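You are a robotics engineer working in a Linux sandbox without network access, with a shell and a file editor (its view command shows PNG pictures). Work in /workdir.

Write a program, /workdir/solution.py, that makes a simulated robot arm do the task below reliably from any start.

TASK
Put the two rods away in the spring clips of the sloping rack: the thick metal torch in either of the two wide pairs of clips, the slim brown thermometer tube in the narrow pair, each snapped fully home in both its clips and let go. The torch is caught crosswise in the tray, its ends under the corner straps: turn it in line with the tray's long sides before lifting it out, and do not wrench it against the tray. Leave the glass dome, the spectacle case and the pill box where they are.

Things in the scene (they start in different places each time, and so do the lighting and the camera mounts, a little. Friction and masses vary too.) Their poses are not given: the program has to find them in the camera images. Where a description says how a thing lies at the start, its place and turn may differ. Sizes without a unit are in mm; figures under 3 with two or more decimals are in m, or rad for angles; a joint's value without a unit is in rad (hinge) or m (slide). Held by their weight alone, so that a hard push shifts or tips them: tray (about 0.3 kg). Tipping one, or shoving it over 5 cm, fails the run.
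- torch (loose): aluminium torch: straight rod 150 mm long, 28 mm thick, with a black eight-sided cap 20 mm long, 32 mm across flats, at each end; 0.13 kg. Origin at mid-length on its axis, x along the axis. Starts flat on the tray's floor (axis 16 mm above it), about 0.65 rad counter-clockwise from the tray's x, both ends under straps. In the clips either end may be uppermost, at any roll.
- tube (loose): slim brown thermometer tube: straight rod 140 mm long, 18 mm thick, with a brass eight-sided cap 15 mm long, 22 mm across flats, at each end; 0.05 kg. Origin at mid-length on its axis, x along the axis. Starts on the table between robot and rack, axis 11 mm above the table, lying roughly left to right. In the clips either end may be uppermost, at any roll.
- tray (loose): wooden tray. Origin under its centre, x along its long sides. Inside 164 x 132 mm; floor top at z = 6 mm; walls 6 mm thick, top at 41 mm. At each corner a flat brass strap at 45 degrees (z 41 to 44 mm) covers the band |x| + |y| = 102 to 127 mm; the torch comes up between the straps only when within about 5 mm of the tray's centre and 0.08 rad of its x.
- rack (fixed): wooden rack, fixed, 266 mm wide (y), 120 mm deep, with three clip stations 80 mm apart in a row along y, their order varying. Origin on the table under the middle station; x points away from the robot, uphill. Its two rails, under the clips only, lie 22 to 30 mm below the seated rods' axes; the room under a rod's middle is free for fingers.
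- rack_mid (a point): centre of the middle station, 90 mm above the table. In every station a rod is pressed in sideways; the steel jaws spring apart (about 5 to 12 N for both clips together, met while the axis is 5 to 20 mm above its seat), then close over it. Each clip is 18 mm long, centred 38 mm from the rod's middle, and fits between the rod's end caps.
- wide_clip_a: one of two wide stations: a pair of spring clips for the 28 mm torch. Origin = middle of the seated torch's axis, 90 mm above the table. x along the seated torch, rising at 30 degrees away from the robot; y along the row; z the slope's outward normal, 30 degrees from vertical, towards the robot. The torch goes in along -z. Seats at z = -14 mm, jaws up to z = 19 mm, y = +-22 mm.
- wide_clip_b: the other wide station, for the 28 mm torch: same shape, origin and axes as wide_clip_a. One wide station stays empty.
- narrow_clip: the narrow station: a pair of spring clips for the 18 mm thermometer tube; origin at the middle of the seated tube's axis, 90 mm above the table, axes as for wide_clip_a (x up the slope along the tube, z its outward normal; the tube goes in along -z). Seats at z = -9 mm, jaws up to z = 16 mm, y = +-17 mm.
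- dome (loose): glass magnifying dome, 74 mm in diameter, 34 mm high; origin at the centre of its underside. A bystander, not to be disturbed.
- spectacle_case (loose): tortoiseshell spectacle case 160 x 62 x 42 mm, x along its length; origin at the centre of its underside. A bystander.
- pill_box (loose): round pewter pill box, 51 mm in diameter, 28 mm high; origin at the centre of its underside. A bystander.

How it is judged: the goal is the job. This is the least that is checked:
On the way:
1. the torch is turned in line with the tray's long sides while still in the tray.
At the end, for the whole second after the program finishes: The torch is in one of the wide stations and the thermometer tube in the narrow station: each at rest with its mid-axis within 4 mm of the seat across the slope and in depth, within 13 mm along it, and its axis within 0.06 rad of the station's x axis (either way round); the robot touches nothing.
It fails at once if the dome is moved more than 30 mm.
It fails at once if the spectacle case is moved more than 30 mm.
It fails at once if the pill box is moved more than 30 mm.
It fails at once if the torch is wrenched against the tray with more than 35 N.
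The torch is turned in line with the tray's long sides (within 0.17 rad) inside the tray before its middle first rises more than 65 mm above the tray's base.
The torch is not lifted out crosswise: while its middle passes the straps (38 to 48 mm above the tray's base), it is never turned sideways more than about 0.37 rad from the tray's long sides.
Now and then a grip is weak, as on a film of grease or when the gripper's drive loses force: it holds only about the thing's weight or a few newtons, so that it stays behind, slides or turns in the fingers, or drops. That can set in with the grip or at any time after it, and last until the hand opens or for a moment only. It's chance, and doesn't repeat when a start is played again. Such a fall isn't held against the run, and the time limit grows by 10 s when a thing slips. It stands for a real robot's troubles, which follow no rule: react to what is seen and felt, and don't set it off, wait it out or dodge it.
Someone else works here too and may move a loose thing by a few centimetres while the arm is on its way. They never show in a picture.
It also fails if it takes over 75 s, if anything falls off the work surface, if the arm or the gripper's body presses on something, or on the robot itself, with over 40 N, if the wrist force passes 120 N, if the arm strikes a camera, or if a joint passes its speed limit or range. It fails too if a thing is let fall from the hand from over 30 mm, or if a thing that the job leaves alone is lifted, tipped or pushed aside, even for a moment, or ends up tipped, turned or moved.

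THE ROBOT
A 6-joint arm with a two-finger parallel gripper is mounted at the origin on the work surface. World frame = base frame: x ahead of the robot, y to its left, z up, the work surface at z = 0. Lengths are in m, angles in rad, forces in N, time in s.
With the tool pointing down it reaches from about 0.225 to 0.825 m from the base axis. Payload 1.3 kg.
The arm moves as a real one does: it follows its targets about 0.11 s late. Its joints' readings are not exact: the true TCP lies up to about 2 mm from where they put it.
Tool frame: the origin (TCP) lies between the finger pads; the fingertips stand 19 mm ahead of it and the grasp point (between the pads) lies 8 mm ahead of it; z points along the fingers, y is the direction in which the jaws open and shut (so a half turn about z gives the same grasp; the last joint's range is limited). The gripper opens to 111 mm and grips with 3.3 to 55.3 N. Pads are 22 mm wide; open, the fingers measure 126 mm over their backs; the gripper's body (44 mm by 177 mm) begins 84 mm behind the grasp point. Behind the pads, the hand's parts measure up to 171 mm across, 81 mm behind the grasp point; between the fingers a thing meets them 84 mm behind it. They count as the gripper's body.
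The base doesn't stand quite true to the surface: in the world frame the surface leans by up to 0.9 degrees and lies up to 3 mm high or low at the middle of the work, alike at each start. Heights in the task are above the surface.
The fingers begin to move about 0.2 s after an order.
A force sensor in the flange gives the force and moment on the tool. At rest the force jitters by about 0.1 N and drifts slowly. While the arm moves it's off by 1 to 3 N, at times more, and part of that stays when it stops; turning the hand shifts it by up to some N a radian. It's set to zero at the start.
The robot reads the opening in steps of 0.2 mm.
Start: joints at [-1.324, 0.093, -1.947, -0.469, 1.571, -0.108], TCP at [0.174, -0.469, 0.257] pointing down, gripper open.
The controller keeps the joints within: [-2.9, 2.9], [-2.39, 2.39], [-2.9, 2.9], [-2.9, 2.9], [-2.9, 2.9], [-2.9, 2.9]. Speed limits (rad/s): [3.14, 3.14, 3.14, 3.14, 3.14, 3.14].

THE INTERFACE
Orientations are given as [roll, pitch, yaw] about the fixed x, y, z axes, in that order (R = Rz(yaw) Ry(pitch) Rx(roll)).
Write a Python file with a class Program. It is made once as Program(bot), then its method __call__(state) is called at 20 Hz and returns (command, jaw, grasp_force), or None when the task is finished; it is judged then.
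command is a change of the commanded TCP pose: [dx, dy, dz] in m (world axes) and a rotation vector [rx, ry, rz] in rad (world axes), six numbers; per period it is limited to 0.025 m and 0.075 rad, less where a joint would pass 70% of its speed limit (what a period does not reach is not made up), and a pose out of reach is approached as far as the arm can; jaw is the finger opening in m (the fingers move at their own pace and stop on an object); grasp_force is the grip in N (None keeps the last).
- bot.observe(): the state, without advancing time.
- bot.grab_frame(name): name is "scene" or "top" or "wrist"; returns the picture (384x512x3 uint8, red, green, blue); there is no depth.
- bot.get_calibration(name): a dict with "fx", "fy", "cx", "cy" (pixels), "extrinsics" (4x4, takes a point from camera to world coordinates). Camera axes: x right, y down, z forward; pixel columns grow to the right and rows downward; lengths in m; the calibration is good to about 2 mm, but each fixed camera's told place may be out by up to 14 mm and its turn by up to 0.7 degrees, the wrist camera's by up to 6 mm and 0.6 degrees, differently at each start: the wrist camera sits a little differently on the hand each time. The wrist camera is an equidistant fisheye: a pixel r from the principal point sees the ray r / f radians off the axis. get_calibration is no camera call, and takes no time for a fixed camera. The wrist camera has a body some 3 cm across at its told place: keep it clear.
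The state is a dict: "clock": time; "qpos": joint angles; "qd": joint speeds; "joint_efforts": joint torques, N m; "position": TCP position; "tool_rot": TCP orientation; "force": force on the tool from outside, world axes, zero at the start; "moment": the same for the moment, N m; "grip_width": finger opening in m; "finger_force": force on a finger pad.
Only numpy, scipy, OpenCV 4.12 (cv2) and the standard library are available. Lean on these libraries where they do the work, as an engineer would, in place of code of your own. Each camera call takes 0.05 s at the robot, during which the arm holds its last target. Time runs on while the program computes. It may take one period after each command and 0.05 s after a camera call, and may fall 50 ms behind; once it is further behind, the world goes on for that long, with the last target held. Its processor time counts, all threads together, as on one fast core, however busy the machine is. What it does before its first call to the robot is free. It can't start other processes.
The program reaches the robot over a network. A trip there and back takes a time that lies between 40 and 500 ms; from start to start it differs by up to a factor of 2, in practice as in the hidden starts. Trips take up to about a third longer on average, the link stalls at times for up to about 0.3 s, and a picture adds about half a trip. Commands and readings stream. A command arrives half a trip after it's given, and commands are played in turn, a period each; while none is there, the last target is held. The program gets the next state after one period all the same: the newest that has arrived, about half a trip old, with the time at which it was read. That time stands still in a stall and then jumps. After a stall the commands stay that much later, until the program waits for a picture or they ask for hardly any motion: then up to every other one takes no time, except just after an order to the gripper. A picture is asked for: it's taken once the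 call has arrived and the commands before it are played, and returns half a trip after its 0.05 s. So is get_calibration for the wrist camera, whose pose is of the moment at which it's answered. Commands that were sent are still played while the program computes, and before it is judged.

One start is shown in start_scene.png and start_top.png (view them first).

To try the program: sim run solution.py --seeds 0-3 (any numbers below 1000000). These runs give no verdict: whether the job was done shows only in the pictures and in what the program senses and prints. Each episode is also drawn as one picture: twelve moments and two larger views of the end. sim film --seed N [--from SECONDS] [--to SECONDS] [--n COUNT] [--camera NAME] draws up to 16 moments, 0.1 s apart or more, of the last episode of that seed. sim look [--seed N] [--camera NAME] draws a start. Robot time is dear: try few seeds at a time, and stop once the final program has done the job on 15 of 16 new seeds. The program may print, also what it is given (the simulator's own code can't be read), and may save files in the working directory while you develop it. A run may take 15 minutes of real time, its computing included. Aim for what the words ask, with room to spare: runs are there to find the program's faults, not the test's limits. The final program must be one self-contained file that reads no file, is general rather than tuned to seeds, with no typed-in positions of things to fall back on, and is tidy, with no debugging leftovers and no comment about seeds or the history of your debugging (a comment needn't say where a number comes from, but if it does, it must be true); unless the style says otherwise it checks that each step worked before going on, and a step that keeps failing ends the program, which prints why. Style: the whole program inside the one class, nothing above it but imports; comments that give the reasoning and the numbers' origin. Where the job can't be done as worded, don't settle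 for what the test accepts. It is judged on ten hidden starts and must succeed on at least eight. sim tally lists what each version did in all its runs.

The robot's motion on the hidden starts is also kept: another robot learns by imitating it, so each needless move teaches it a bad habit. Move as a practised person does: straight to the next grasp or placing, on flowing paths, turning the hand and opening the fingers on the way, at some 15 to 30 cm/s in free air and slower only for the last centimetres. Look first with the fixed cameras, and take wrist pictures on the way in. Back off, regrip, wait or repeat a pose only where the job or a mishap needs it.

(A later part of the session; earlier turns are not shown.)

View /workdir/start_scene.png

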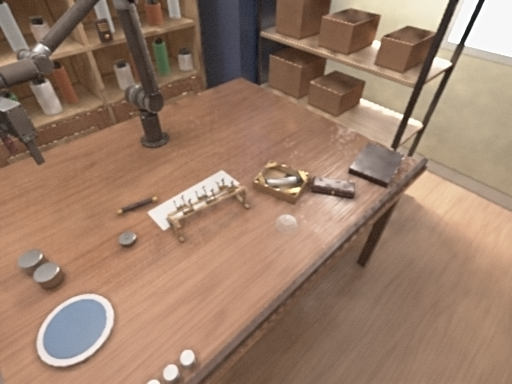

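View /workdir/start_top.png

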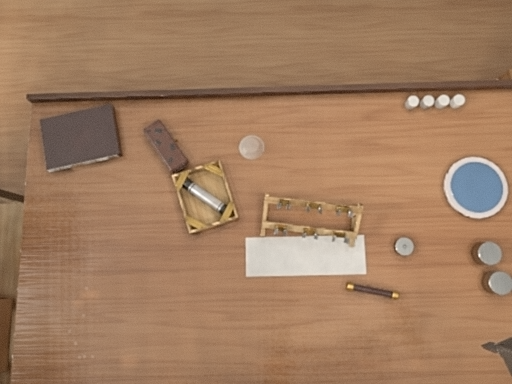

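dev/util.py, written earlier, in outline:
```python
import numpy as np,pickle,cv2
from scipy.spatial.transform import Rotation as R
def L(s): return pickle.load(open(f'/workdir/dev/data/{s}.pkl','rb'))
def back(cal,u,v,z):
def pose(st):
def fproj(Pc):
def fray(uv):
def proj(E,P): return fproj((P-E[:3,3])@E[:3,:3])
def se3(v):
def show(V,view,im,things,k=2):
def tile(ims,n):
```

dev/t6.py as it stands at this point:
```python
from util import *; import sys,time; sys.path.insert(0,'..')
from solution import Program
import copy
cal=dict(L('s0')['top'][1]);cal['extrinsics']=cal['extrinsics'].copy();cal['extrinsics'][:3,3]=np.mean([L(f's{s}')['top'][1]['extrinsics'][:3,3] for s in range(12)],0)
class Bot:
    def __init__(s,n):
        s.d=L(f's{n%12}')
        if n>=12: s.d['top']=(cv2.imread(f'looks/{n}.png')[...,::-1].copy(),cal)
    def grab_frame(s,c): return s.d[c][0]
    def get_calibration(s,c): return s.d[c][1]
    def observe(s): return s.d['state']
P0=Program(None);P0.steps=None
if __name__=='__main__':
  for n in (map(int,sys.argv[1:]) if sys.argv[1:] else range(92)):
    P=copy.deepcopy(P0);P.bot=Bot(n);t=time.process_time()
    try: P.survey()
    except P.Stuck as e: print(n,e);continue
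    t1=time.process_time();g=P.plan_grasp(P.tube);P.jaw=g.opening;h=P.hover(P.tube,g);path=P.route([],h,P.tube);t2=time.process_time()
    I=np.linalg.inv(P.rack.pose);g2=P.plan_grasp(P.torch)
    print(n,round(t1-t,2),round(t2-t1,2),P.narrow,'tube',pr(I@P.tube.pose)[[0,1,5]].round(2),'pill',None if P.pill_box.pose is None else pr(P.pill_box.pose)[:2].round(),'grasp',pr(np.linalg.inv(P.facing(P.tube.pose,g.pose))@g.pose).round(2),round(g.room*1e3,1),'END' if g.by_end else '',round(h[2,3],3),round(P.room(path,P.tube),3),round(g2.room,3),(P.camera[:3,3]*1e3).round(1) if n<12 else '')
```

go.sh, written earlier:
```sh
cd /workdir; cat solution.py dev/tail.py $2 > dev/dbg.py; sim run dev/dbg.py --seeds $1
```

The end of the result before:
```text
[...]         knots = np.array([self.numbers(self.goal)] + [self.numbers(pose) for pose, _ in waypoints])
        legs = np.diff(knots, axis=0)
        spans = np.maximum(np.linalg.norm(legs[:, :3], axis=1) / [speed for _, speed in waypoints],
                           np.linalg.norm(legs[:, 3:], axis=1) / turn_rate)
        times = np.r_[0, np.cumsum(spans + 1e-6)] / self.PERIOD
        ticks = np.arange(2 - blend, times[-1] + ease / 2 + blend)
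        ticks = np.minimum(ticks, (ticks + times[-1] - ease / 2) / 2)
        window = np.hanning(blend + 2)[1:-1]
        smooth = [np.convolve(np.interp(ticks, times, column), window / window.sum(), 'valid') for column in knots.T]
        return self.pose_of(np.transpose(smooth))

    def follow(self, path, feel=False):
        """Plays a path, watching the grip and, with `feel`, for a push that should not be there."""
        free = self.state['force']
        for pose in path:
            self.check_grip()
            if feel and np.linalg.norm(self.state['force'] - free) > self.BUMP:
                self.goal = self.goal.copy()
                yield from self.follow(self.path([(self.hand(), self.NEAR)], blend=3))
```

```bash
cd /workdir/dev; cat > lift.py <<'E'
from util import *
from t6 import P0
import sys
for r in sys.argv[1:]:
    d=L('run_'+r);ps=[p for p in d['pics'] if p['in_hand'] is not None and p['state']['grip_width']>.025 and p['state']['position'][2]<.05]
    p=ps[1];T=p['things']['tray'];t0=ps[0]['state']['clock']-.7;f0=None
    for st,g,j in d['log']:
        if t0<st['clock']<p['state']['clock']+1.3:
            if f0 is None: f0=st['force']
            print(round(st['clock'],2),pr(np.linalg.inv(T)@g)[[0,1,2,5]].round(2),pr(np.linalg.inv(T)@pose(st)@P0.tool_to_hand@p['in_hand']).round(3),(st['force']-f0).round(1),st['finger_force'].__round__())
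E
python3 lift.py 49_4 63_14
```

```text
20.02 [ 2.29  0.82 20.71  0.64] [ 2.68   1.449 22.214 -0.007 -0.001  0.641] [0. 0. 0.] 0
20.07 [ 2.29  0.82 20.71  0.64] [ 2.561  1.402 21.848 -0.007 -0.001  0.641] [ 0.1  0.1 -0.1] 0
20.12 [ 2.29  0.82 20.71  0.64] [ 2.456  1.351 21.658 -0.007 -0.001  0.641] [ 0.1 -0.  -0.1] 0
20.18 [ 2.29  0.82 20.71  0.64] [ 2.422  1.309 21.607 -0.007 -0.001  0.641] [0.2 0.1 0.1] 0
20.23 [ 2.29  0.82 20.71  0.64] [ 2.328  1.26  21.54  -0.007 -0.     0.641] [0.1 0.  0.1] 0
20.27 [ 2.29  0.82 20.71  0.64] [ 2.26   1.204 21.463 -0.007 -0.     0.641] [-0.2  0.1 -0. ] 0
20.32 [ 2.29  0.82 20.71  0.64] [ 2.2    1.153 21.432 -0.007 -0.     0.641] [-0.  0.  0.] 0
20.38 [ 2.29  0.82 20.71  0.64] [ 2.155  1.13  21.391 -0.007  0.     0.641] [-0.  0. -0.] 0
20.43 [ 2.29  0.82 20.71  0.64] [ 2.124  1.094 21.342 -0.007  0.     0.641] [ 0.  -0.   0.2] 0
20.48 [ 2.29  0.82 20.71  0.64] [ 2.091  1.066 21.309 -0.007  0.     0.641] [0.1 0.1 0. ] 0
20.52 [ 2.29  0.82 20.71  0.64] [ 2.423  0.585 21.322 -0.009  0.     0.641] [-0.  -0.5  0.4] 35
20.74 [ 2.27  0.82 20.72  0.64] [ 2.388  0.58  21.309 -0.009  0.     0.641] [ 0.3 -0.4  0.1] 35
20.79 [ 2.24  0.81 20.73  0.63] [ 2.413  0.596 21.337 -0.01   0.     0.641] [ 0.1 -0.4  0.2] 35
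20.84 [ 2.17  0.78 20.76  0.61] [ 2.428  0.583 21.33  -0.01   0.     0.641] [ 0.2 -0.5  0.3] 35
20.89 [ 2.07  0.75 20.8   0.58] [ 2.411  0.557 21.3   -0.01   0.     0.641] [ 0.  -0.6  0.3] 35
20.94 [ 1.94  0.7  20.86  0.55] [ 2.417  0.57  21.321 -0.009  0.     0.641] [ 0.1 -0.4  0.3] 35
20.99 [ 1.79  0.65 20.93  0.5 ] [ 2.359  0.622 21.318 -0.009  0.     0.632] [-0.2 -0.2  0.6] 35
21.04 [ 1.63  0.59 21.    0.46] [ 2.297  0.678 21.312 -0.009  0.     0.616] [-0.1 -0.9  0.3] 35
21.09 [ 1.47  0.53 21.07  0.42] [ 2.213  0.72  21.302 -0.009 -0.     0.592] [ 0.6 -0.4  1.2] 35
21.14 [ 1.31  0.48 21.14  0.37] [ 2.163  0.789 21.312 -0.008 -0.     0.561] [-0.1 -0.   0.7] 35
21.19 [ 1.14  0.42 21.21  0.33] [ 2.073  0.824 21.322 -0.008 -0.001  0.524] [ 0.2 -0.1  0.5] 35
21.24 [ 0.98  0.36 21.29  0.28] [ 1.973  0.868 21.305 -0.007 -0.001  0.484] [0.5 1.  1.1] 35
21.29 [ 0.81  0.3  21.36  0.24] [ 1.895  0.894 21.319 -0.007 -0.001  0.441] [0.5 1.  0.9] 35
21.34 [ 0.65  0.24 21.43  0.19] [ 1.756  0.939 21.298 -0.006 -0.001  0.397] [0.3 1.1 2.2] 35
21.39 [ 0.49  0.19 21.5   0.15] [ 1.691  0.892 21.29  -0.006 -0.002  0.352] [1.1 1.4 2.6] 35
21.44 [ 0.34  0.13 21.57  0.1 ] [ 1.639  0.799 21.267 -0.006 -0.002  0.308] [1.2 1.1 3.2] 35
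21.49 [ 0.2   0.08 21.63  0.07] [ 1.586  0.709 21.281 -0.007 -0.002  0.263] [0.7 1.3 3.3] 35
21.54 [ 0.1   0.05 21.67  0.04] [ 1.517  0.655 21.298 -0.006 -0.003  0.219] [0.9 1.2 3.8] 35
21.59 [ 0.02  0.02 21.71  0.02] [ 1.439  0.595 21.274 -0.006 -0.003  0.175] [1.1 1.1 4.4] 35
21.64 [-0.02  0.01 21.72  0.01] [ 1.372  0.502 21.279 -0.006 -0.004  0.134] [1.2 1.6 4.6] 35
21.69 [-0.04 -0.   21.73  0.  ] [ 1.319  0.454 21.28  -0.006 -0.004  0.097] [1.4 2.1 5. ] 35
21.74 [-0.04 -0.   21.74  0.  ] [ 1.259  0.363 21.271 -0.006 -0.005  0.066] [0.8 1.6 5.3] 35
21.79 [-0.04 -0.   21.74  0.  ] [ 1.195  0.314 21.259 -0.006 -0.005  0.043] [1.7 1.8 4.8] 35
21.84 [-0.04 -0.   21.74  0.  ] [ 1.16   0.303 21.267 -0.005 -0.005  0.027] [1.6 2.  5.1] 35
21.89 [-0.04 -0.   21.74  0.  ] [ 1.13   0.282 21.267 -0.005 -0.005  0.017] [1.5 1.9 5.2] 35
21.94 [-0.04 -0.   21.74  0.  ] [ 1.122  0.26  21.266 -0.005 -0.005  0.013] [1.7 2.2 5.3] 35
21.99 [-0.04 -0.   21.87  0.  ] [ 1.111  0.267 21.268 -0.005 -0.006  0.01 ] [1.5 2.2 5. ] 35
22.21 [-0.04  0.01 22.49  0.  ] [ 1.1    0.241 21.254 -0.005 -0.005  0.009] [1.6 2.3 5. ] 35
22.26 [-0.03  0.03 24.02  0.  ] [ 1.11   0.275 21.273 -0.005 -0.006  0.009] [1.5 2.1 5.1] 35
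22.31 [-0.01  0.07 26.82  0.  ] [ 1.104  0.262 21.264 -0.005 -0.006  0.009] [1.4 2.3 5.2] 35
22.36 [ 0.02  0.12 31.02  0.  ] [ 1.12   0.252 21.277 -0.005 -0.006  0.009] [1.3 2.1 5.1] 35
22.41 [ 0.06  0.2  36.48  0.  ] [ 1.053  0.251 21.263 -0.005 -0.005  0.008] [2.2 2.5 3.4] 35
22.46 [ 0.1   0.28 42.87  0.  ] [ 0.256 -0.31  21.317 -0.007 -0.002  0.004] [ 2.4  3.1 -0.4] 35
22.51 [ 0.15  0.38 49.73  0.  ] [-1.853 -1.583 21.579 -0.011  0.005  0.004] [ 1.2  1.9 -2.7] 35
22.56 [ 0.2   0.47 56.73  0.  ] [-3.133 -2.08  24.269 -0.012  0.009  0.003] [ 0.7  1.8 -3.6] 35
22.61 [ 0.27  0.4  63.73  0.  ] [-3.148 -1.545 29.983 -0.009  0.008  0.003] [ 2.   2.3 -2. ] 35
22.66 [ 0.47 -0.32 70.73  0.  ] [-4.025 -1.733 35.868 -0.008  0.009  0.003] [ 0.9  2.9 -2.6] 35
22.71 [ 0.92 -2.4  77.74  0.  ] [-5.343 -2.338 41.405 -0.01   0.012  0.003] [ 0.6  2.5 -2.9] 35
22.76 [ 1.73 -6.49 84.75  0.01] [-5.652 -2.38  47.97  -0.01   0.013  0.003] [ 0.9  2.5 -2.8] 35
22.81 [  2.98 -12.9   91.76   0.01] [-5.357 -2.126 55.199 -0.009  0.011  0.003] [ 1.8  2.4 -2.3] 35
22.86 [  4.63 -21.56  98.75   0.02] [-5.366 -1.998 62.44  -0.007  0.009  0.004] [ 2.1  2.9 -2.3] 35
22.91 [  6.61 -32.03 105.58   0.02] [-6.025 -1.983 69.486 -0.     0.01   0.007] [ 1.   3.2 -2.2] 35
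22.96 [  8.8  -43.68 112.01   0.03] [-4.27  -4.011 77.334  0.001 -0.     0.011] [ 0.9  3.7 -4.2] 35
23.01 [ 11.11 -55.98 117.79   0.04] [-0.959 -8.263 86.415  0.005 -0.017  0.015] [ 2.4  4.4 -0.8] 35
23.06 [ 13.48 -68.64 122.74   0.05] [  0.58  -15.846  93.562   0.005  -0.031   0.021] [ 1.4  2.6 -1.7] 35
23.11 [ 15.9  -81.62 126.86   0.06] [  1.696 -25.488  99.568   0.004  -0.048   0.029] [ 0.2  2.7 -2.4] 35
23.16 [ 18.36 -94.86 130.26   0.07] [  4.041 -36.355 106.153   0.004  -0.071   0.037] [ 0.7  1.6 -2.7] 35
23.21 [  20.84 -108.27  133.19    0.08] [  6.794 -47.918 112.557   0.005  -0.096   0.045] [ 1.4  1.9 -1.9] 35
23.26 [  23.34 -121.77  135.9     0.09] [  9.318 -60.148 117.915   0.006  -0.122   0.055] [ 2.3  1.6 -2.7] 35
23.31 [  25.84 -135.28  138.56    0.1 ] [ 11.795 -72.9   122.335   0.007  -0.148   0.064] [ 1.   3.  -2.6] 35
23.36 [  28.34 -148.8   141.12    0.11] [ 14.372 -85.946 126.102   0.007  -0.175   0.074] [ 0.7  2.3 -1.7] 35
23.41 [  30.84 -162.3   143.35    0.12] [ 16.977 -99.175 129.349   0.008  -0.202   0.084] [ 0.6  2.  -2.1] 0
14.21 [ 2.37 -0.38 19.06  0.63] [ 1.931 -0.951 20.358 -0.003 -0.     0.627] [0. 0. 0.] 0
14.26 [ 2.37 -0.38 19.06  0.63] [ 1.817 -0.926 20.171 -0.003 -0.     0.627] [ 0.1  0.2 -0.2] 0
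14.31 [ 2.37 -0.38 19.06  0.63] [ 1.663 -0.93  20.002 -0.003  0.     0.627] [-0.   0.3 -0.3] 0
14.36 [ 2.37 -0.38 19.06  0.63] [ 1.594 -0.898 19.936 -0.002  0.     0.627] [-0.  -0.  -0.2] 0
14.41 [ 2.37 -0.38 19.06  0.63] [ 1.494 -0.886 19.851 -0.002  0.     0.627] [ 0.3  0.2 -0.2] 0
14.46 [ 2.37 -0.38 19.06  0.63] [ 1.435 -0.882 19.784 -0.002  0.     0.627] [ 0.  -0.  -0.1] 0
14.51 [ 2.37 -0.38 19.06  0.63] [ 1.363 -0.861 19.739 -0.002  0.     0.627] [ 0.2 -0.1 -0.1] 0
14.56 [ 2.37 -0.38 19.06  0.63] [ 1.313 -0.87  19.697 -0.002  0.001  0.627] [ 0.2  0.2 -0.1] 0
14.61 [ 2.37 -0.38 19.06  0.63] [ 1.279 -0.917 19.665 -0.002  0.001  0.627] [ 0.7  1.3 -1.1] 1
14.66 [ 2.37 -0.38 19.06  0.63] [ 1.309 -1.042 19.701 -0.003  0.001  0.627] [0.2 0.2 0.1] 35
14.93 [ 2.36 -0.38 19.07  0.62] [ 1.301 -1.033 19.686 -0.003  0.001  0.627] [ 0.2  0.3 -0.1] 35
14.97 [ 2.34 -0.37 19.08  0.61] [ 1.299 -1.025 19.709 -0.003  0.001  0.627] [ 0.2  0.1 -0.1] 35
15.03 [ 2.31 -0.36 19.11  0.6 ] [ 1.295 -1.031 19.689 -0.003  0.001  0.627] [ 0.3  0.  -0.1] 35
15.07 [ 2.26 -0.34 19.16  0.57] [ 1.292 -1.049 19.677 -0.003  0.001  0.627] [ 0.2  0.1 -0.1] 35
15.12 [ 2.19 -0.32 19.21  0.53] [ 1.289 -1.031 19.68  -0.003  0.001  0.626] [ 0.2  0.2 -0.1] 35
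15.18 [ 2.11 -0.3  19.28  0.49] [ 1.292 -0.986 19.692 -0.002  0.001  0.62 ] [ 0.1  0.2 -0.3] 35
15.22 [ 2.03 -0.28 19.35  0.45] [ 1.301 -0.946 19.695 -0.002  0.001  0.609] [ 0.  -0.  -0.2] 35
15.28 [ 1.94 -0.25 19.42  0.4 ] [ 1.281 -0.903 19.674 -0.002  0.001  0.59 ] [ 0.1 -0.7  0.2] 35
15.32 [ 1.85 -0.22 19.5   0.36] [ 1.277 -0.892 19.693 -0.002  0.001  0.564] [ 0.3 -0.4 -0.4] 35
15.38 [ 1.77 -0.2  19.57  0.31] [ 1.231 -0.844 19.681 -0.002  0.001  0.531] [ 0.1 -0.6  0.2] 35
15.43 [ 1.68 -0.17 19.64  0.27] [ 1.124 -0.788 19.673 -0.002  0.001  0.493] [-0.2 -0.2  0.9] 35
15.47 [ 1.59 -0.15 19.71  0.22] [ 1.015 -0.741 19.669 -0.002  0.     0.451] [-0.4 -0.3  0.6] 35
15.53 [ 1.51 -0.12 19.78  0.18] [ 0.95  -0.711 19.654 -0.002  0.     0.407] [-0.4 -1.1  1. ] 35
15.57 [ 1.42 -0.1  19.86  0.13] [ 0.92  -0.648 19.678 -0.002  0.     0.363] [-0.6 -0.8  1.2] 35
15.62 [ 1.34 -0.07 19.92  0.09] [ 0.849 -0.577 19.661 -0.002  0.     0.318] [-1.1 -0.9  1.3] 35
15.68 [ 1.28 -0.05 19.98  0.06] [ 0.786 -0.449 19.661 -0.002 -0.     0.274] [-0.8 -1.4  1.8] 35
15.72 [ 1.23 -0.04 20.02  0.03] [ 0.749 -0.365 19.666 -0.002 -0.     0.229] [-0.6 -1.6  1.9] 35
15.78 [ 1.19 -0.03 20.05  0.01] [ 0.684 -0.311 19.653 -0.002 -0.     0.184] [-0.9 -1.6  2.3] 35
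15.82 [ 1.17 -0.02 20.06  0.  ] [ 0.612 -0.269 19.655 -0.002 -0.     0.142] [-1.4 -1.4  1.8] 35
15.88 [ 1.17 -0.02 20.07  0.  ] [ 0.575 -0.225 19.667 -0.002 -0.     0.103] [-0.6 -1.8  2.8] 35
15.93 [ 1.16 -0.02 20.07  0.  ] [ 0.493 -0.188 19.632 -0.002 -0.     0.07 ] [-0.9 -1.9  2.6] 35
15.97 [ 1.16 -0.02 20.07  0.  ] [ 0.481 -0.181 19.662 -0.002 -0.001  0.043] [-1.5 -1.4  2.5] 35
16.02 [ 1.16 -0.02 20.07  0.  ] [ 0.43  -0.167 19.642 -0.002 -0.001  0.025] [-1.6 -1.9  2.6] 35
16.07 [ 1.16 -0.02 20.07  0.  ] [ 0.422 -0.136 19.654 -0.002 -0.001  0.013] [-1.6 -1.9  3. ] 35
16.12 [ 1.17 -0.02 20.2   0.  ] [ 0.371 -0.14  19.639 -0.002 -0.001  0.007] [-1.3 -1.5  2.8] 35
16.44 [ 1.17 -0.01 20.82  0.  ] [ 0.261 -0.101 19.636 -0.002 -0.     0.001] [-0.8 -1.6  3.6] 35
16.49 [ 1.19  0.   22.36  0.  ] [ 0.051 -0.071 19.647 -0.002  0.    -0.001] [-0.7 -1.8  3. ] 35
16.54 [ 1.22  0.03 25.16  0.  ] [-0.1   -0.041 19.655 -0.002  0.001 -0.001] [-0.4 -1.6  2.2] 35
16.59 [ 1.27  0.08 29.36  0.  ] [-0.426  0.001 19.65  -0.002  0.002 -0.001] [-0.3 -1.9  1.8] 35
16.64 [ 1.34  0.13 34.82  0.  ] [-0.977  0.127 19.683 -0.001  0.003 -0.001] [-0.2 -1.9  1. ] 35
16.69 [ 1.41  0.2  41.2   0.  ] [-2.01   0.29  19.704 -0.001  0.006 -0.001] [-0.7 -1.9 -0.8] 35
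16.74 [ 1.49  0.27 48.07  0.  ] [-3.297  0.619 20.323  0.     0.01  -0.001] [-1.3 -1.6 -2.9] 35
16.79 [ 1.57  0.34 55.07  0.  ] [-3.702  0.76  22.825  0.001  0.011 -0.001] [-1.6 -1.6 -2.5] 35
16.84 [ 1.68  0.25 62.06 -0.  ] [-3.955  0.795 27.057  0.001  0.011 -0.001] [-1.9 -1.3 -2.1] 35
16.89 [ 1.9  -0.52 69.03 -0.  ] [-4.874  1.074 31.936  0.001  0.012 -0.001] [-1.6 -1.3 -2.1] 35
16.94 [ 2.35 -2.67 75.94 -0.  ] [-5.961  1.258 37.369  0.001  0.014 -0.001] [-1.7 -1.  -2. ] 35
16.99 [ 3.14 -6.87 82.79 -0.01] [-6.102  1.374 43.801  0.001  0.015 -0.001] [-1.6 -1.5 -2.2] 35
17.04 [  4.32 -13.46  89.54  -0.02] [-5.717  1.424 50.88   0.001  0.013 -0.001] [-0.8 -0.7 -1.3] 35
17.09 [  5.89 -22.33  96.21  -0.02] [-5.42   1.454 57.896  0.001  0.012 -0.001] [-1.2 -1.5 -2.2] 35
17.14 [  7.76 -33.01 102.74  -0.04] [-5.058  1.673 64.808  0.003  0.009 -0.   ] [-1.6 -1.2 -2.2] 35
17.19 [  9.81 -44.85 108.94  -0.05] [-4.193  2.053 71.693  0.014  0.003 -0.002] [-1.5  0.4 -1.7] 35
17.24 [ 11.95 -57.28 114.59  -0.06] [-3.327 -1.824 78.535  0.012 -0.005 -0.005] [-1.3 -0.9 -1.9] 35
17.29 [ 14.14 -70.03 119.49  -0.08] [-1.931 -8.616 85.297  0.01  -0.017 -0.012] [-2.6 -1.1 -1.5] 35
17.34 [ 16.36 -83.06 123.58  -0.09] [ -0.1   -17.146  92.054   0.011  -0.033  -0.022] [-1.  -0.2 -0.7] 35
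17.39 [ 18.62 -96.35 126.91  -0.11] [  1.483 -27.213  98.087   0.011  -0.049  -0.033] [-2.  -1.5 -1.5] 35
17.44 [  20.9  -109.82  129.7    -0.12] [  4.075 -38.725 104.328   0.011  -0.071  -0.046] [-1.6 -1.3 -2.2] 35
17.49 [  23.19 -123.39  132.2    -0.14] [  6.952 -51.123 110.469   0.01   -0.096  -0.06 ] [-1.3 -1.3 -1.4] 35
17.54 [  25.49 -136.98  134.63   -0.15] [  9.41  -64.09  115.475   0.008  -0.12   -0.074] [-2.4 -0.6 -1.2] 35
17.59 [  27.78 -150.58  137.05   -0.16] [ 11.623 -77.751 119.728   0.005  -0.143  -0.088] [-1.7 -1.  -2.1] 35
```

```bash
cd /workdir && sed -n 1,480p solution.py
```

```bash
cd /workdir && sed -n 481,1000p solution.py
```

```bash
cd /workdir && cat dev/go.sh dev/tail.py dev/inj.py dev/lift.py dev/ed.py; sim tally | tail -40
```

```text
import itertools
from types import SimpleNamespace

import cv2
import numpy as np
from scipy.spatial.transform import Rotation


class Program:
    """Puts the thermometer tube, then the torch, away in the rack's spring clips.

    Seeing: each thing is a set of coloured convex parts. Its drawing is slid over a picture to find
    it, and its outline is then fitted to the picture's edges. The top camera gives the layout; the
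    wrist camera, calibrated on the fingers it sees, gives the last millimetres.

    Moving: the job is a generator that yields one target a period. Poses are 4x4 matrices. The hand's
    frame has its origin at the grasp point and z pointing back up the fingers, so a hand that holds
    a rod squarely has the rod's own frame, and a seated rod has its station's.
    """

    class Mishap(Exception):
        """A step did not work: the rod is looked for and fetched again."""

    class Stuck(Exception):
        """The job cannot go on."""

    PERIOD = 0.05
    # The stated start, which is the controller's first target; the readings sag 8 mm below it.
    START_TCP, START_YAW = (0.174, -0.469, 0.257), -1.216
    # The work surface in the base frame, the same at each start: a plane through five fingertip touches.
    SURFACE_HEIGHT, SURFACE_LEAN = -0.002, (0.012, -0.0082, 0)

    FAST, NEAR, SLOW = 0.28, 0.14, 0.05  # m/s: in free air, close to things, for the last centimetres
    TURN_RATE = 1.2  # rad/s, under the controller's 1.5
    GRIP = 35  # N: enough to press a rod home, yet a jammed rod slides before the wrist's 120 N
    FIRM = 14  # N: more than the clips' 12 N, so a rod that bears this is on its seats
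    BUMP = 25  # N: well over the force sensor's error on a moving, turning hand
    TRIES = 5

    # Colour features, as logarithms so that shade and the light's tint drop out: yellowness
    # (G*G / R*B), redness (R / B) and brightness. Each material's difference from the table top was
    # measured in wrist pictures; NOISE is the difference in each feature that counts as one unit.
    COLOURS = dict(paper=(0.06, -0.42, 0.3), wood=(0.05, -0.08, 0.12), floor=(0.05, -0.07, 0),
                   brass=(0.18, 0.02, 0.1), steel=(0.04, -0.35, 0.07), alloy=(0.05, -0.36, 0.15),
                   black=(0.055, -0.3, -0.7), brown=(-0.06, -0.25, -0.45), hand=(0, 0, -0.65))
    NOISE = np.array([0.025, 0.12, 0.25])

    # How far a fit may be expected to move a thing: along and about its own x, y and z.
    LYING = (0.02, 0.02, 0.0012, 0.003, 0.003, 0.2)
    ANYHOW = (0.02, 0.02, 0.03, 0.001, 0.3, 0.2)
    HELD = (0.01, 0.0007, 0.0007, 0.001, 0.007, 0.007)
    SLIPPED = (0.02, 0.0005, 0.015, 0.001, 0.3, 0.005)
    CLIPPED = (0.01, 0.001, 0.003, 0.001, 0.04, 0.01)
    SEEN = 0.3  # share of an outline that must be found; fits to the wrong thing stay below it

    def __init__(self, bot):
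        cv2.setNumThreads(1)
        self.bot = bot
        self.surface = self.frame((0, 0, self.SURFACE_HEIGHT), self.SURFACE_LEAN)
        self.tool_to_hand = self.frame((0, 0, 0.008), (np.pi, 0, 0))
        self.goal = self.frame(self.START_TCP, (0, 0, self.START_YAW)) @ self.frame((0, 0, -0.008))
        self.jaw, self.grip = 0.111, self.GRIP
        # Measured in wrist pictures: the radii at which the rods' edges show, and the torch's black rings.
        self.tube = self.make_rod('tube', 140, 18, 8.6, ((0, 20, 'brown'), (20, 55, 'brown')), 'brass')
        self.torch = self.make_rod('torch', 150, 28, 14.2, ((0, 20, 'alloy'), (20, 47, 'alloy'),
                                                            (47, 50, 'black'), (50, 55, 'alloy')), 'black')
        self.tray = self.make_thing('tray', self.tray_parts(), hollow=1)
        self.pill_box = self.make_thing('pill box', [(self.prism(0, 28, 25.5)[:, ::-1], 'steel')])
        # One rack for each place the narrow station can have; the pictures vote among them.
        self.racks = {slot: self.make_thing('rack', self.rack_parts(slot)) for slot in (-1, 0, 1)}
        self.votes = dict.fromkeys(self.racks, 0.0)
        self.rack, self.narrow = self.racks[0], 0
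        self.rack_from_top = None
        self.held = None
        self.steps = self.run()

    def __call__(self, state):
        self.state = state
        goal = next(self.steps, None)
        if goal is None:
            return None
        old, new = (pose @ np.linalg.inv(self.tool_to_hand) for pose in (self.goal, goal))
        self.goal = goal
        turn = Rotation.from_matrix(new[:3, :3] @ old[:3, :3].T).as_rotvec()
        return np.r_[new[:3, 3] - old[:3, 3], turn], self.jaw, self.grip

    # ---------------------------------------------------------------- the job

    def run(self):
        try:
            self.survey()
            # The tube goes first: it is nearer, and a seated torch would overhang the place where it lies.
            leave = []
            for rod in (self.tube, self.torch):
                leave = yield from self.stow(rod, leave)
            yield from self.follow(self.path(leave or [(self.goal, self.NEAR)]))
            print('Both rods are seated in their clips.')
        except self.Stuck as why:
            print(f'Stopped: {why}.')

    def stow(self, rod, leave):
        """Fetches a rod and seats it. `leave` holds the waypoints that take the hand out of where it is,
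        so that leaving flows into the next approach; the same is returned for the next rod."""
        for _ in range(self.TRIES):
            try:
                yield from self.fetch(rod, leave)
                yield from self.carry(rod)
                yield from self.line_up(rod)
                yield from self.press_home(rod)
                return [(self.goal @ self.frame((0, 0, 0.06)), self.NEAR)]
            except self.Mishap as why:
                print(f'The {rod.name} {why}.')
                yield from self.recover(rod)
                leave = []
                if self.seated(np.linalg.inv(self.station(rod)) @ self.facing(rod.pose, self.rack.pose), 0.003):
                    return leave
        raise self.Stuck(f'the {rod.name} was not seated in {self.TRIES} tries')

    def fetch(self, rod, leave):
        """Goes to the rod, looks at it on the way in, and grips its middle."""
        for _ in range(self.TRIES):
            grasp = self.plan_grasp(rod)
            self.jaw = grasp.opening
            yield from self.follow(self.route(leave, self.hover(rod, grasp), rod))
            view = yield from self.look()
            self.see_from_hover(view, rod)
            grasp, planned = self.plan_grasp(rod), grasp
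            if grasp.room < 0.002:
                raise self.Stuck(f'there is no room for the fingers anywhere on the {rod.name}')
            # A very different grasp is reached, and checked, from a hover of its own.
            if self.angle(grasp.pose, planned.pose) > 0.7:
                leave = []
                continue
            self.jaw = grasp.opening
            yield from self.follow(self.path([(grasp.pose @ self.frame((0, 0, 0.05)), self.NEAR),
                                              (grasp.pose @ self.frame((0, 0, 0.012)), self.NEAR),
                                              (grasp.pose, self.SLOW)]), feel=True)
            if not grasp.by_end:
                yield from self.close_on(rod)
                if rod is self.torch and self.in_tray(rod.pose):
                    yield from self.turn_in_tray()
                return
            leave = yield from self.pull_clear(rod)
        raise self.Stuck(f'the {rod.name} could not be brought within reach of the fingers')

    def close_on(self, rod):
        """Closes the fingers, and checks by their opening and their force that they have the rod."""
        for _ in range(2):
            self.jaw = 0
            yield from self.wait_for(lambda: self.state['finger_force'] > self.GRIP / 2, 1.4)
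            # Between the rod's thickness and that of a cap across its corners.
            if not -0.004 < self.state['grip_width'] - rod.thickness < 0.008:
                raise self.Mishap('was not between the fingers')
            if self.state['finger_force'] > self.GRIP / 2:
                break
            print(f'The grip on the {rod.name} is weak.')
            yield from self.let_go(rod)
        self.jaw = 0
        # The fingers have centred the rod and turned it square to their pads.
        x, _, z, _, pitch, _ = self.numbers(np.linalg.inv(self.goal) @ self.facing(rod.pose, self.goal))
        rod.in_hand = self.frame((x, 0, z), (0, pitch, 0))
        self.held = rod

    def let_go(self, rod, meanwhile=()):
        self.held = None
        self.jaw = rod.thickness + 0.02
        yield from meanwhile
        yield from self.hold(8 - len(meanwhile))  # the fingers start 0.2 s after the order

    def pull_clear(self, rod):
        """Slides a rod that lies too far under the rack out by its end, and leaves it on the table."""
        yield from self.close_on(rod)
        middle = np.linalg.inv(self.rack.pose) @ self.goal @ rod.in_hand
        # 125 mm before the rack's centre line an upright hand has room at the rod's middle.
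        back = max(middle[0, 3] + 0.125, 0.04)
        ends = [self.frame(self.rack.pose[:3, :3] @ (-back, side, 0)) @ self.goal
                for side in (0, 0.03, -0.03, 0.06, -0.06)]
        up = self.frame((0, 0, 0.003))
        yield from self.follow(self.clearest(
            (self.path([(up @ self.goal, self.SLOW), (up @ end, self.NEAR), (end, self.SLOW)]) for end in ends),
            rod, 0.012), feel=True)
        rod.pose = self.lying(self.goal @ rod.in_hand, rod.rest)
        yield from self.let_go(rod)
        return [(self.frame((0, 0, 0.04)) @ self.goal, self.NEAR)]

    def turn_in_tray(self):
        """Turns the gripped torch in line with the tray, at its centre, and looks that it is so."""
        torch, tray = self.torch, self.tray
        for attempt in range(self.TRIES):
            view = yield from self.look(0 if attempt == 0 else 3)
            self.check_grip()
            if self.state['finger_force'] < self.GRIP / 2 or self.state['grip_width'] > torch.thickness + 0.0012:
                print('The torch is not held firmly and squarely: gripping it afresh.')
                yield from self.let_go(torch)
                yield from self.close_on(torch)
                continue
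            pose, score = self.fit(view, tray.parts, tray.pose, self.LYING, [(torch.parts, torch.pose)])
            if score < self.SEEN:
                raise self.Mishap('lies in a tray that is not where it was seen')
            tray.pose = pose
            seen, _ = self.fit_rod(view, torch, [self.hand() @ torch.in_hand], self.HELD, [(tray.parts, pose)], (4, 2, 2))
            torch.in_hand[0, 3] = (np.linalg.inv(self.hand()) @ seen)[0, 3]
            torch.pose = self.hand() @ torch.in_hand
            x, y, _, _, _, yaw = self.numbers(np.linalg.inv(tray.pose) @ self.facing(torch.pose, tray.pose))
            if np.hypot(x, y) < 0.0035 and abs(yaw) < 0.04:  # the straps allow 5 mm and 0.08 rad
                return
            # The caps have 3 mm of room between floor and straps: ride just off the floor.
            centred = self.facing(tray.pose, torch.pose) @ self.frame((0, 0, 0.022)) @ np.linalg.inv(torch.in_hand)
            centred[2, 3] = self.goal[2, 3] + (0.001 if attempt == 0 else 0)
            yield from self.follow(self.path([(centred, self.SLOW)], turn_rate=0.9), feel=True)
        raise self.Mishap('would not come in line with the tray')

    def carry(self, rod):
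        """Lifts the rod and brings it over its station in one move."""
        # It rises straight until it is clear of the straps, or first backs out from under the clips.
        starts = [self.frame(self.rack.pose[:3, :3] @ (-back, 0, 0.1 * back)) @ self.goal
                  for back in ((0,) if self.in_tray(rod.pose) else (0, 0.02, 0.04, 0.07))]
        lifts = [[(start, self.NEAR), (self.frame((0, 0, 0.065)) @ start, self.NEAR)] for start in starts]
        leave = max(lifts, key=lambda lift: min(self.room(self.path(lift)[6:], rod), 0.01))
        yield from self.follow(self.route(leave, self.above_station(rod), rod))

    def line_up(self, rod):
        """Measures the rod in the fingers and the rack below it in one picture."""
        for _ in range(3):
            aimed_at = self.station(rod)
            view = yield from self.look()
            self.check_grip()
            self.see_in_hand(view, rod)
            x, _, _, _, pitch, _ = self.numbers(rod.in_hand)
            # The fingers have 18 mm of room either way between the clips.
            if abs(x) + 0.02 * abs(pitch) > 0.018 or abs(pitch) > 0.4:
                raise self.Mishap('has slid too far in the fingers to go between the clips')
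            if self.see_rack(view, self.scenery(self.rack)):
                if np.linalg.norm((self.station(rod) - aimed_at)[:3, 3]) < 0.04:
                    return
                # The narrow station is not where it seemed from afar.
                yield from self.follow(self.route([], self.above_station(rod), rod))
        raise self.Mishap('is over a rack that could not be made out')

    def press_home(self, rod):
        """Presses the rod along the slope's normal until its seats push back, lets go, and looks."""
        # A released rod slides down to its upper cap, 8 mm on, so it is put in a little low. An off-centre
        # grip is shared between the fingers' room and that play.
        x = rod.in_hand[0, 3]
        station = self.station(rod) @ self.frame((np.clip(-0.002, x - 0.014, x + 0.014), 0, 0))

        def at(height):
            return station @ self.frame((0, 0, height)) @ np.linalg.inv(rod.in_hand)

        free = self.state['force']
        # The force is reported too late to stop on, but the arm is a spring of some 3 N a millimetre
        # (measured): it aims 6 mm past the seats, and further only if they have not pushed back by then.
        approach, depth = [(at(0.042), 2 * self.SLOW), (at(0.028), 2 * self.SLOW)], 0.006
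        for last in (False, True):
            yield from self.follow(self.path(approach + [(at(-depth), self.SLOW)], blend=7))
            view = yield from self.look()
            self.check_grip()
            height = (np.linalg.inv(station) @ self.hand() @ rod.in_hand)[2, 3]
            firm = (self.state['force'] - free) @ station[:3, 2] > self.FIRM and height < 0.005
            if firm:
                break
            # The rod may have slid up the fingers. Left on top of the jaws it would run off down the slope,
            # so it is not let go unless it is seen to be in.
            seen = self.see_in_clips(view, rod)
            if last and self.seated(seen, 0.004):
                break
            if last or not self.seated(seen, 0.012):
                rod.in_hand = np.linalg.inv(self.hand()) @ rod.pose
                raise self.Mishap('did not go into its clips')
            approach, depth = [], depth + 0.004 + max(seen[2, 3], 0)
        # Ease off while the fingers start to open, so that the hand does not spring forward.
        yield from self.let_go(rod, self.path([(at(0.006 - depth), self.SLOW)], blend=3))
        view = yield from self.look(0)
        if not self.seated(self.see_in_clips(view, rod), 0.009 if firm else 0.005):
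            raise self.Mishap('is not home in its clips')

    def seated(self, offset, depth):
        """Whether a pose in a station's frame is home, give or take a depth. A rod on top of the jaws
        lies 20 mm high, and one with only one end in lies 0.26 rad askew."""
        x, y, z, _, pitch, yaw = np.abs(self.numbers(offset))
        return x < 0.015 and y < 0.005 and z < depth and max(pitch, yaw) < 0.12

    def put_down(self, rod):
        """Lays a badly held rod on a free place before the rack, where it can be gripped afresh."""
        x, _, z = rod.in_hand[:3, 3]
        height = max(rod.rest - z + 0.002, 0.0135)  # the rod just off the table, or else the fingertips
        spots = [self.lying(self.rack.pose @ self.frame((-back, side, 0)), height)
                 for back in (0.17, 0.22) for side in (0, 0.08, -0.08, -0.16)]
        spots.sort(key=lambda spot: np.linalg.norm((spot - self.goal)[:3, 3]))
        spot = max(spots, key=lambda spot: min(self.room([spot], rod), 0.03))
        clear = self.above_station(rod) @ rod.in_hand
        yield from self.follow(self.route([(clear, self.NEAR)], self.frame((0, 0, 0.06)) @ spot, rod))
        self.grip = 12  # light, so that the table levels a dangling rod
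        yield from self.follow(self.path([(spot, 2 * self.SLOW)]))

    def recover(self, rod):
        """After a mishap: frees the hand and looks for the rod, first from the wrist, then from the top."""
        try:
            if self.held and self.goal[2, 3] > 0.06:
                self.check_grip()
                yield from self.put_down(rod)
        except self.Mishap:
            pass  # it has fallen, so there is nothing to lay down
        self.grip = self.GRIP
        yield from self.let_go(rod)
        rod.disturbed = True
        # A low hand sees little, and its fingers may be down among other things.
        rise = 0.06 if self.goal[2, 3] < 0.07 or self.room([self.goal], rod) < 0.02 else 0
        yield from self.follow(self.path([(self.goal @ self.frame((0, 0, rise)), self.NEAR)]))
        view = yield from self.look()
        if not self.find_rod(view, rod, self.lying(self.hand(), rod.rest), 0.25, np.pi / 2):
            # Draw the arm back towards its base, out of the top camera's way.
            heading = np.arctan2(self.goal[1, 3], self.goal[0, 3])
            aside = self.frame(turn=(0, 0, heading)) @ self.frame((0.26, 0, 0.2))
            yield from self.follow(self.route([], aside, rod))
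            yield from self.hold(4)
            view = self.top_view()
            if not self.find_rod(view, rod, self.middle_of(view, rod.rest), 0.5, np.pi / 2):
                raise self.Stuck(f'the {rod.name} is nowhere to be seen')

    # ---------------------------------------------------------------- planning

    def station(self, rod):
        """The tube's station, or for the torch the wide one nearer to the tray."""
        def pose(slot):
            return self.rack.pose @ self.station_frame(slot)
        if rod is self.tube:
            return pose(self.narrow)
        return min((pose(slot) for slot in self.racks if slot != self.narrow),
                   key=lambda wide: np.linalg.norm((wide - self.tray.pose)[:3, 3]))

    def above_station(self, rod):
        """The hand's pose with the rod 55 mm over its seat: clear of the jaws even by the top camera's guess."""
        return self.station(rod) @ self.frame((0, 0, 0.055)) @ np.linalg.inv(rod.in_hand)

    def in_tray(self, pose):
        x, y, z = (np.linalg.inv(self.tray.pose) @ pose)[:3, 3]
        return abs(x) < 0.05 and abs(y) < 0.055 and z < 0.032

    def plan_grasp(self, rod):
        """The plainest grasp that leaves the hand room. Beside the rack the hand leans away about the
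        rod's axis; a rod under the rack is taken by one end, from a slant, only to be pulled clear."""
        def grasp(axis, along=0.0, lean=0.0, skew=0.0, slant=0.0, spare=0.032):
            opening = rod.thickness + spare
            pose = (axis @ self.frame((along, 0, 0), (0, 0, skew)) @ self.frame(turn=(0, -slant, 0))
                    @ self.frame(turn=(lean, 0, 0)))
            # The fingertips stand 11 mm beyond the grasp point; keep their corners 2.5 mm off the table.
            tips = self.box((-11, 11), (-opening * 500 - 7, opening * 500 + 7), (-11,))
            short = max(0.0025 - self.place(np.linalg.inv(self.surface) @ pose, tips)[:, 2].min(), 0)
            pose = self.frame((0, 0, short)) @ pose if slant else pose @ self.frame((0, 0, short))
            way_in = [pose @ self.frame((0, 0, back)) for back in (0, 0.015, 0.03, 0.05)]
            return SimpleNamespace(pose=pose, opening=opening, by_end=abs(along) > 0.02,
                                   room=self.room(way_in, rod, opening))

        def turning(axis):
            yaw = self.numbers(axis)[5]
            return abs(yaw - self.numbers(self.goal)[5]) + 1.1 * abs(yaw - self.numbers(self.rack.pose)[5])

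        ends = [rod.pose, rod.pose @ self.frame(turn=(0, 0, np.pi))]
        axis = min(ends, key=turning)
        plain = [dict(axis=axis)] + [dict(axis=axis, along=along, lean=lean, spare=0.018)
                                     for along in (0, 0.01, -0.01) for lean in (0, 0.08, -0.08, 0.16, -0.16)]
        # Fingers that close askew on the end turn the rod square to them, so the hand can face the rack more.
        slants = sorted(itertools.product((0.4, 0.6, 0.8, 1.0), (0, 0.3, -0.3, 0.6, -0.6)),
                        key=lambda pair: pair[0] + abs(pair[1]))
        by_end = [dict(axis=end, along=inset - rod.reach, slant=slant, skew=skew, spare=0.018 + 0.04 * abs(skew))
                  for inset in (0.02, 0.01) for slant, skew in slants
                  for end in ends if abs(self.numbers(np.linalg.inv(self.rack.pose) @ end)[5]) < 1.75]
        tried = []
        for options, enough in ((plain, 0.004), (by_end, 0.002)):
            for option in options:
                tried.append(grasp(**option))
                if tried[-1].room > 0.007:
                    return tried[-1]
            best = max(tried, key=lambda candidate: candidate.room)
            if best.room > enough:
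                break
        return best

    def hover(self, rod, grasp):
        """Where the picture on the way in is taken: as near as the top camera's error of 2 cm allows."""
        poses = [self.frame((0, 0, 0.075 + extra - 0.05 * grasp.pose[2, 2])) @ grasp.pose
                 @ self.frame((0, 0, 0.05 + extra)) for extra in np.arange(0, 0.05, 0.007)]
        return max(poses, key=lambda pose: min(self.room([pose], rod), 0.025))

    def route(self, leave, target, rod):
        """A path through the `leave` waypoints to a target, arched no higher than the things between ask."""
        start = self.numbers(leave[-1][0] if leave else self.goal)
        end = self.numbers(target)

        def arched(height):
            via = [start + share * (end - start) + (0, 0, height, 0, 0, 0) for share in (0.25, 0.75)]
            # The arm sways with a period of about 0.55 s (measured). Braking in two equal steps half of that
            # apart leaves it still for the picture that follows.
            return self.path(leave + [(self.pose_of(v), self.FAST) for v in via] + [(target, self.FAST)], ease=6)

        skip = len(self.path(leave)) - 3 if leave else 0
        return self.clearest((arched(height) for height in (0, 0.025, 0.05, 0.08, 0.12)), rod, 0.02, skip)

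    def clearest(self, paths, rod, enough, skip=4):
        """The first path with enough room, or with as much as its ends have; failing that the roomiest."""
        tried = []
        for path in paths:
            part = path[min(skip, len(path) - 1):]
            tried.append((self.room(part[::2], rod), path))
            if tried[-1][0] > min(enough, self.room([part[0], part[-1]], rod) - 0.002):
                return path
        return max(tried, key=lambda entry: entry[0])[1]

    def room(self, poses, rod, opening=None):
        """The least distance from the hand, and the rod if it is held, to the other things, over some poses."""
        half = 500 * (opening or (rod.thickness if self.held else self.jaw))
        # From the hand's stated sizes, in mm: fingertips, finger roots, their carriages, body, wrist, camera.
        boxes = [((-11, -half - 9, -11), (11, half + 9, 35)), ((-11, -half - 12, 35), (11, half + 12, 76)),
                 ((-17, -half - 31, 76), (17, half + 31, 84)), ((-22, -92, 84), (22, 92, 130)),
                 ((-45, -45, 115), (45, 45, 260)), ((30, 0, 132), (93, 46, 176))]
        if self.held:
            size = np.array([rod.reach, rod.rest, rod.rest])
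            boxes.append(1000 * (rod.in_hand[:3, 3] + [-size, size]))
        low, high = (np.array(boxes, np.float32) / 1000).transpose(1, 0, 2)[..., None]
        things = (self.rack, self.tray, self.pill_box, self.tube if rod is self.torch else self.torch)
        cloud = np.vstack([self.place(thing.pose, thing.cloud) for thing in things if thing.pose is not None])
        least = 0.05
        for pose in poses:
            # A slanting hand brings the forearm's end down; it is some 45 mm in radius, and longer sideways.
            forearm = self.forearm_end(pose)
            least = min(least, forearm[2] - 0.045)
            if forearm[2] < 0.12:
                least = min(least, np.linalg.norm(cloud - forearm, axis=1).min() - 0.075)
            points = self.place(np.linalg.inv(pose), cloud).T.astype(np.float32)
            points = points[:, (np.abs(points[:2]).max(0) < 0.13) & (points[2] > -0.065)]
            beyond = np.maximum(low - points, points - high)
            distance = np.linalg.norm(np.maximum(beyond, 0), axis=1) + np.minimum(beyond.max(1), 0)
            least = distance.min(initial=least)
        return float(least)

    @staticmethod
    def forearm_end(hand):
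        """Fitted to joint readings: the wrist's centre lies 213 mm behind the grasp point and 54 mm beside
        the arm's plane, and the fourth joint 158 mm from it, in that plane and square to the hand."""
        wrist = hand[:3, 3] + 0.213 * hand[:3, 2]
        heading = np.arctan2(wrist[1], wrist[0]) - np.arctan2(0.054, np.hypot(*wrist[:2]))
        link = np.cross((-np.sin(heading), np.cos(heading), 0), hand[:3, 2])
        return wrist - 0.158 * link / np.linalg.norm(link)

    # ---------------------------------------------------------------- moving

    def path(self, waypoints, blend=9, turn_rate=TURN_RATE, ease=0):
        """One pose a period from the present target through (pose, speed) waypoints. Smoothing over
        `blend` periods rounds the corners and eases the start and the stop; the last `ease` periods
        go at half speed."""
        knots = np.array([self.numbers(self.goal)] + [self.numbers(pose) for pose, _ in waypoints])
        legs = np.diff(knots, axis=0)
        spans = np.maximum(np.linalg.norm(legs[:, :3], axis=1) / [speed for _, speed in waypoints],
                           np.linalg.norm(legs[:, 3:], axis=1) / turn_rate)
        times = np.r_[0, np.cumsum(spans + 1e-6)] / self.PERIOD
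        ticks = np.arange(2 - blend, times[-1] + ease / 2 + blend)
        ticks = np.minimum(ticks, (ticks + times[-1] - ease / 2) / 2)
        window = np.hanning(blend + 2)[1:-1]
        smooth = [np.convolve(np.interp(ticks, times, column), window / window.sum(), 'valid') for column in knots.T]
        return self.pose_of(np.transpose(smooth))

    def follow(self, path, feel=False):
        """Plays a path, watching the grip and, with `feel`, for a push that should not be there."""
        free = self.state['force']
        for pose in path:
            self.check_grip()
            if feel and np.linalg.norm(self.state['force'] - free) > self.BUMP:
                self.goal = self.goal.copy()
                yield from self.follow(self.path([(self.hand(), self.NEAR)], blend=3))
                raise self.Mishap('or the hand ran into something')
            yield pose

    def check_grip(self):
        if self.held and self.state['grip_width'] < self.held.thickness - 0.005:
            raise self.Mishap('slipped out of the fingers')

    def hold(self, periods):
        for _ in range(periods):
            yield self.goal
```

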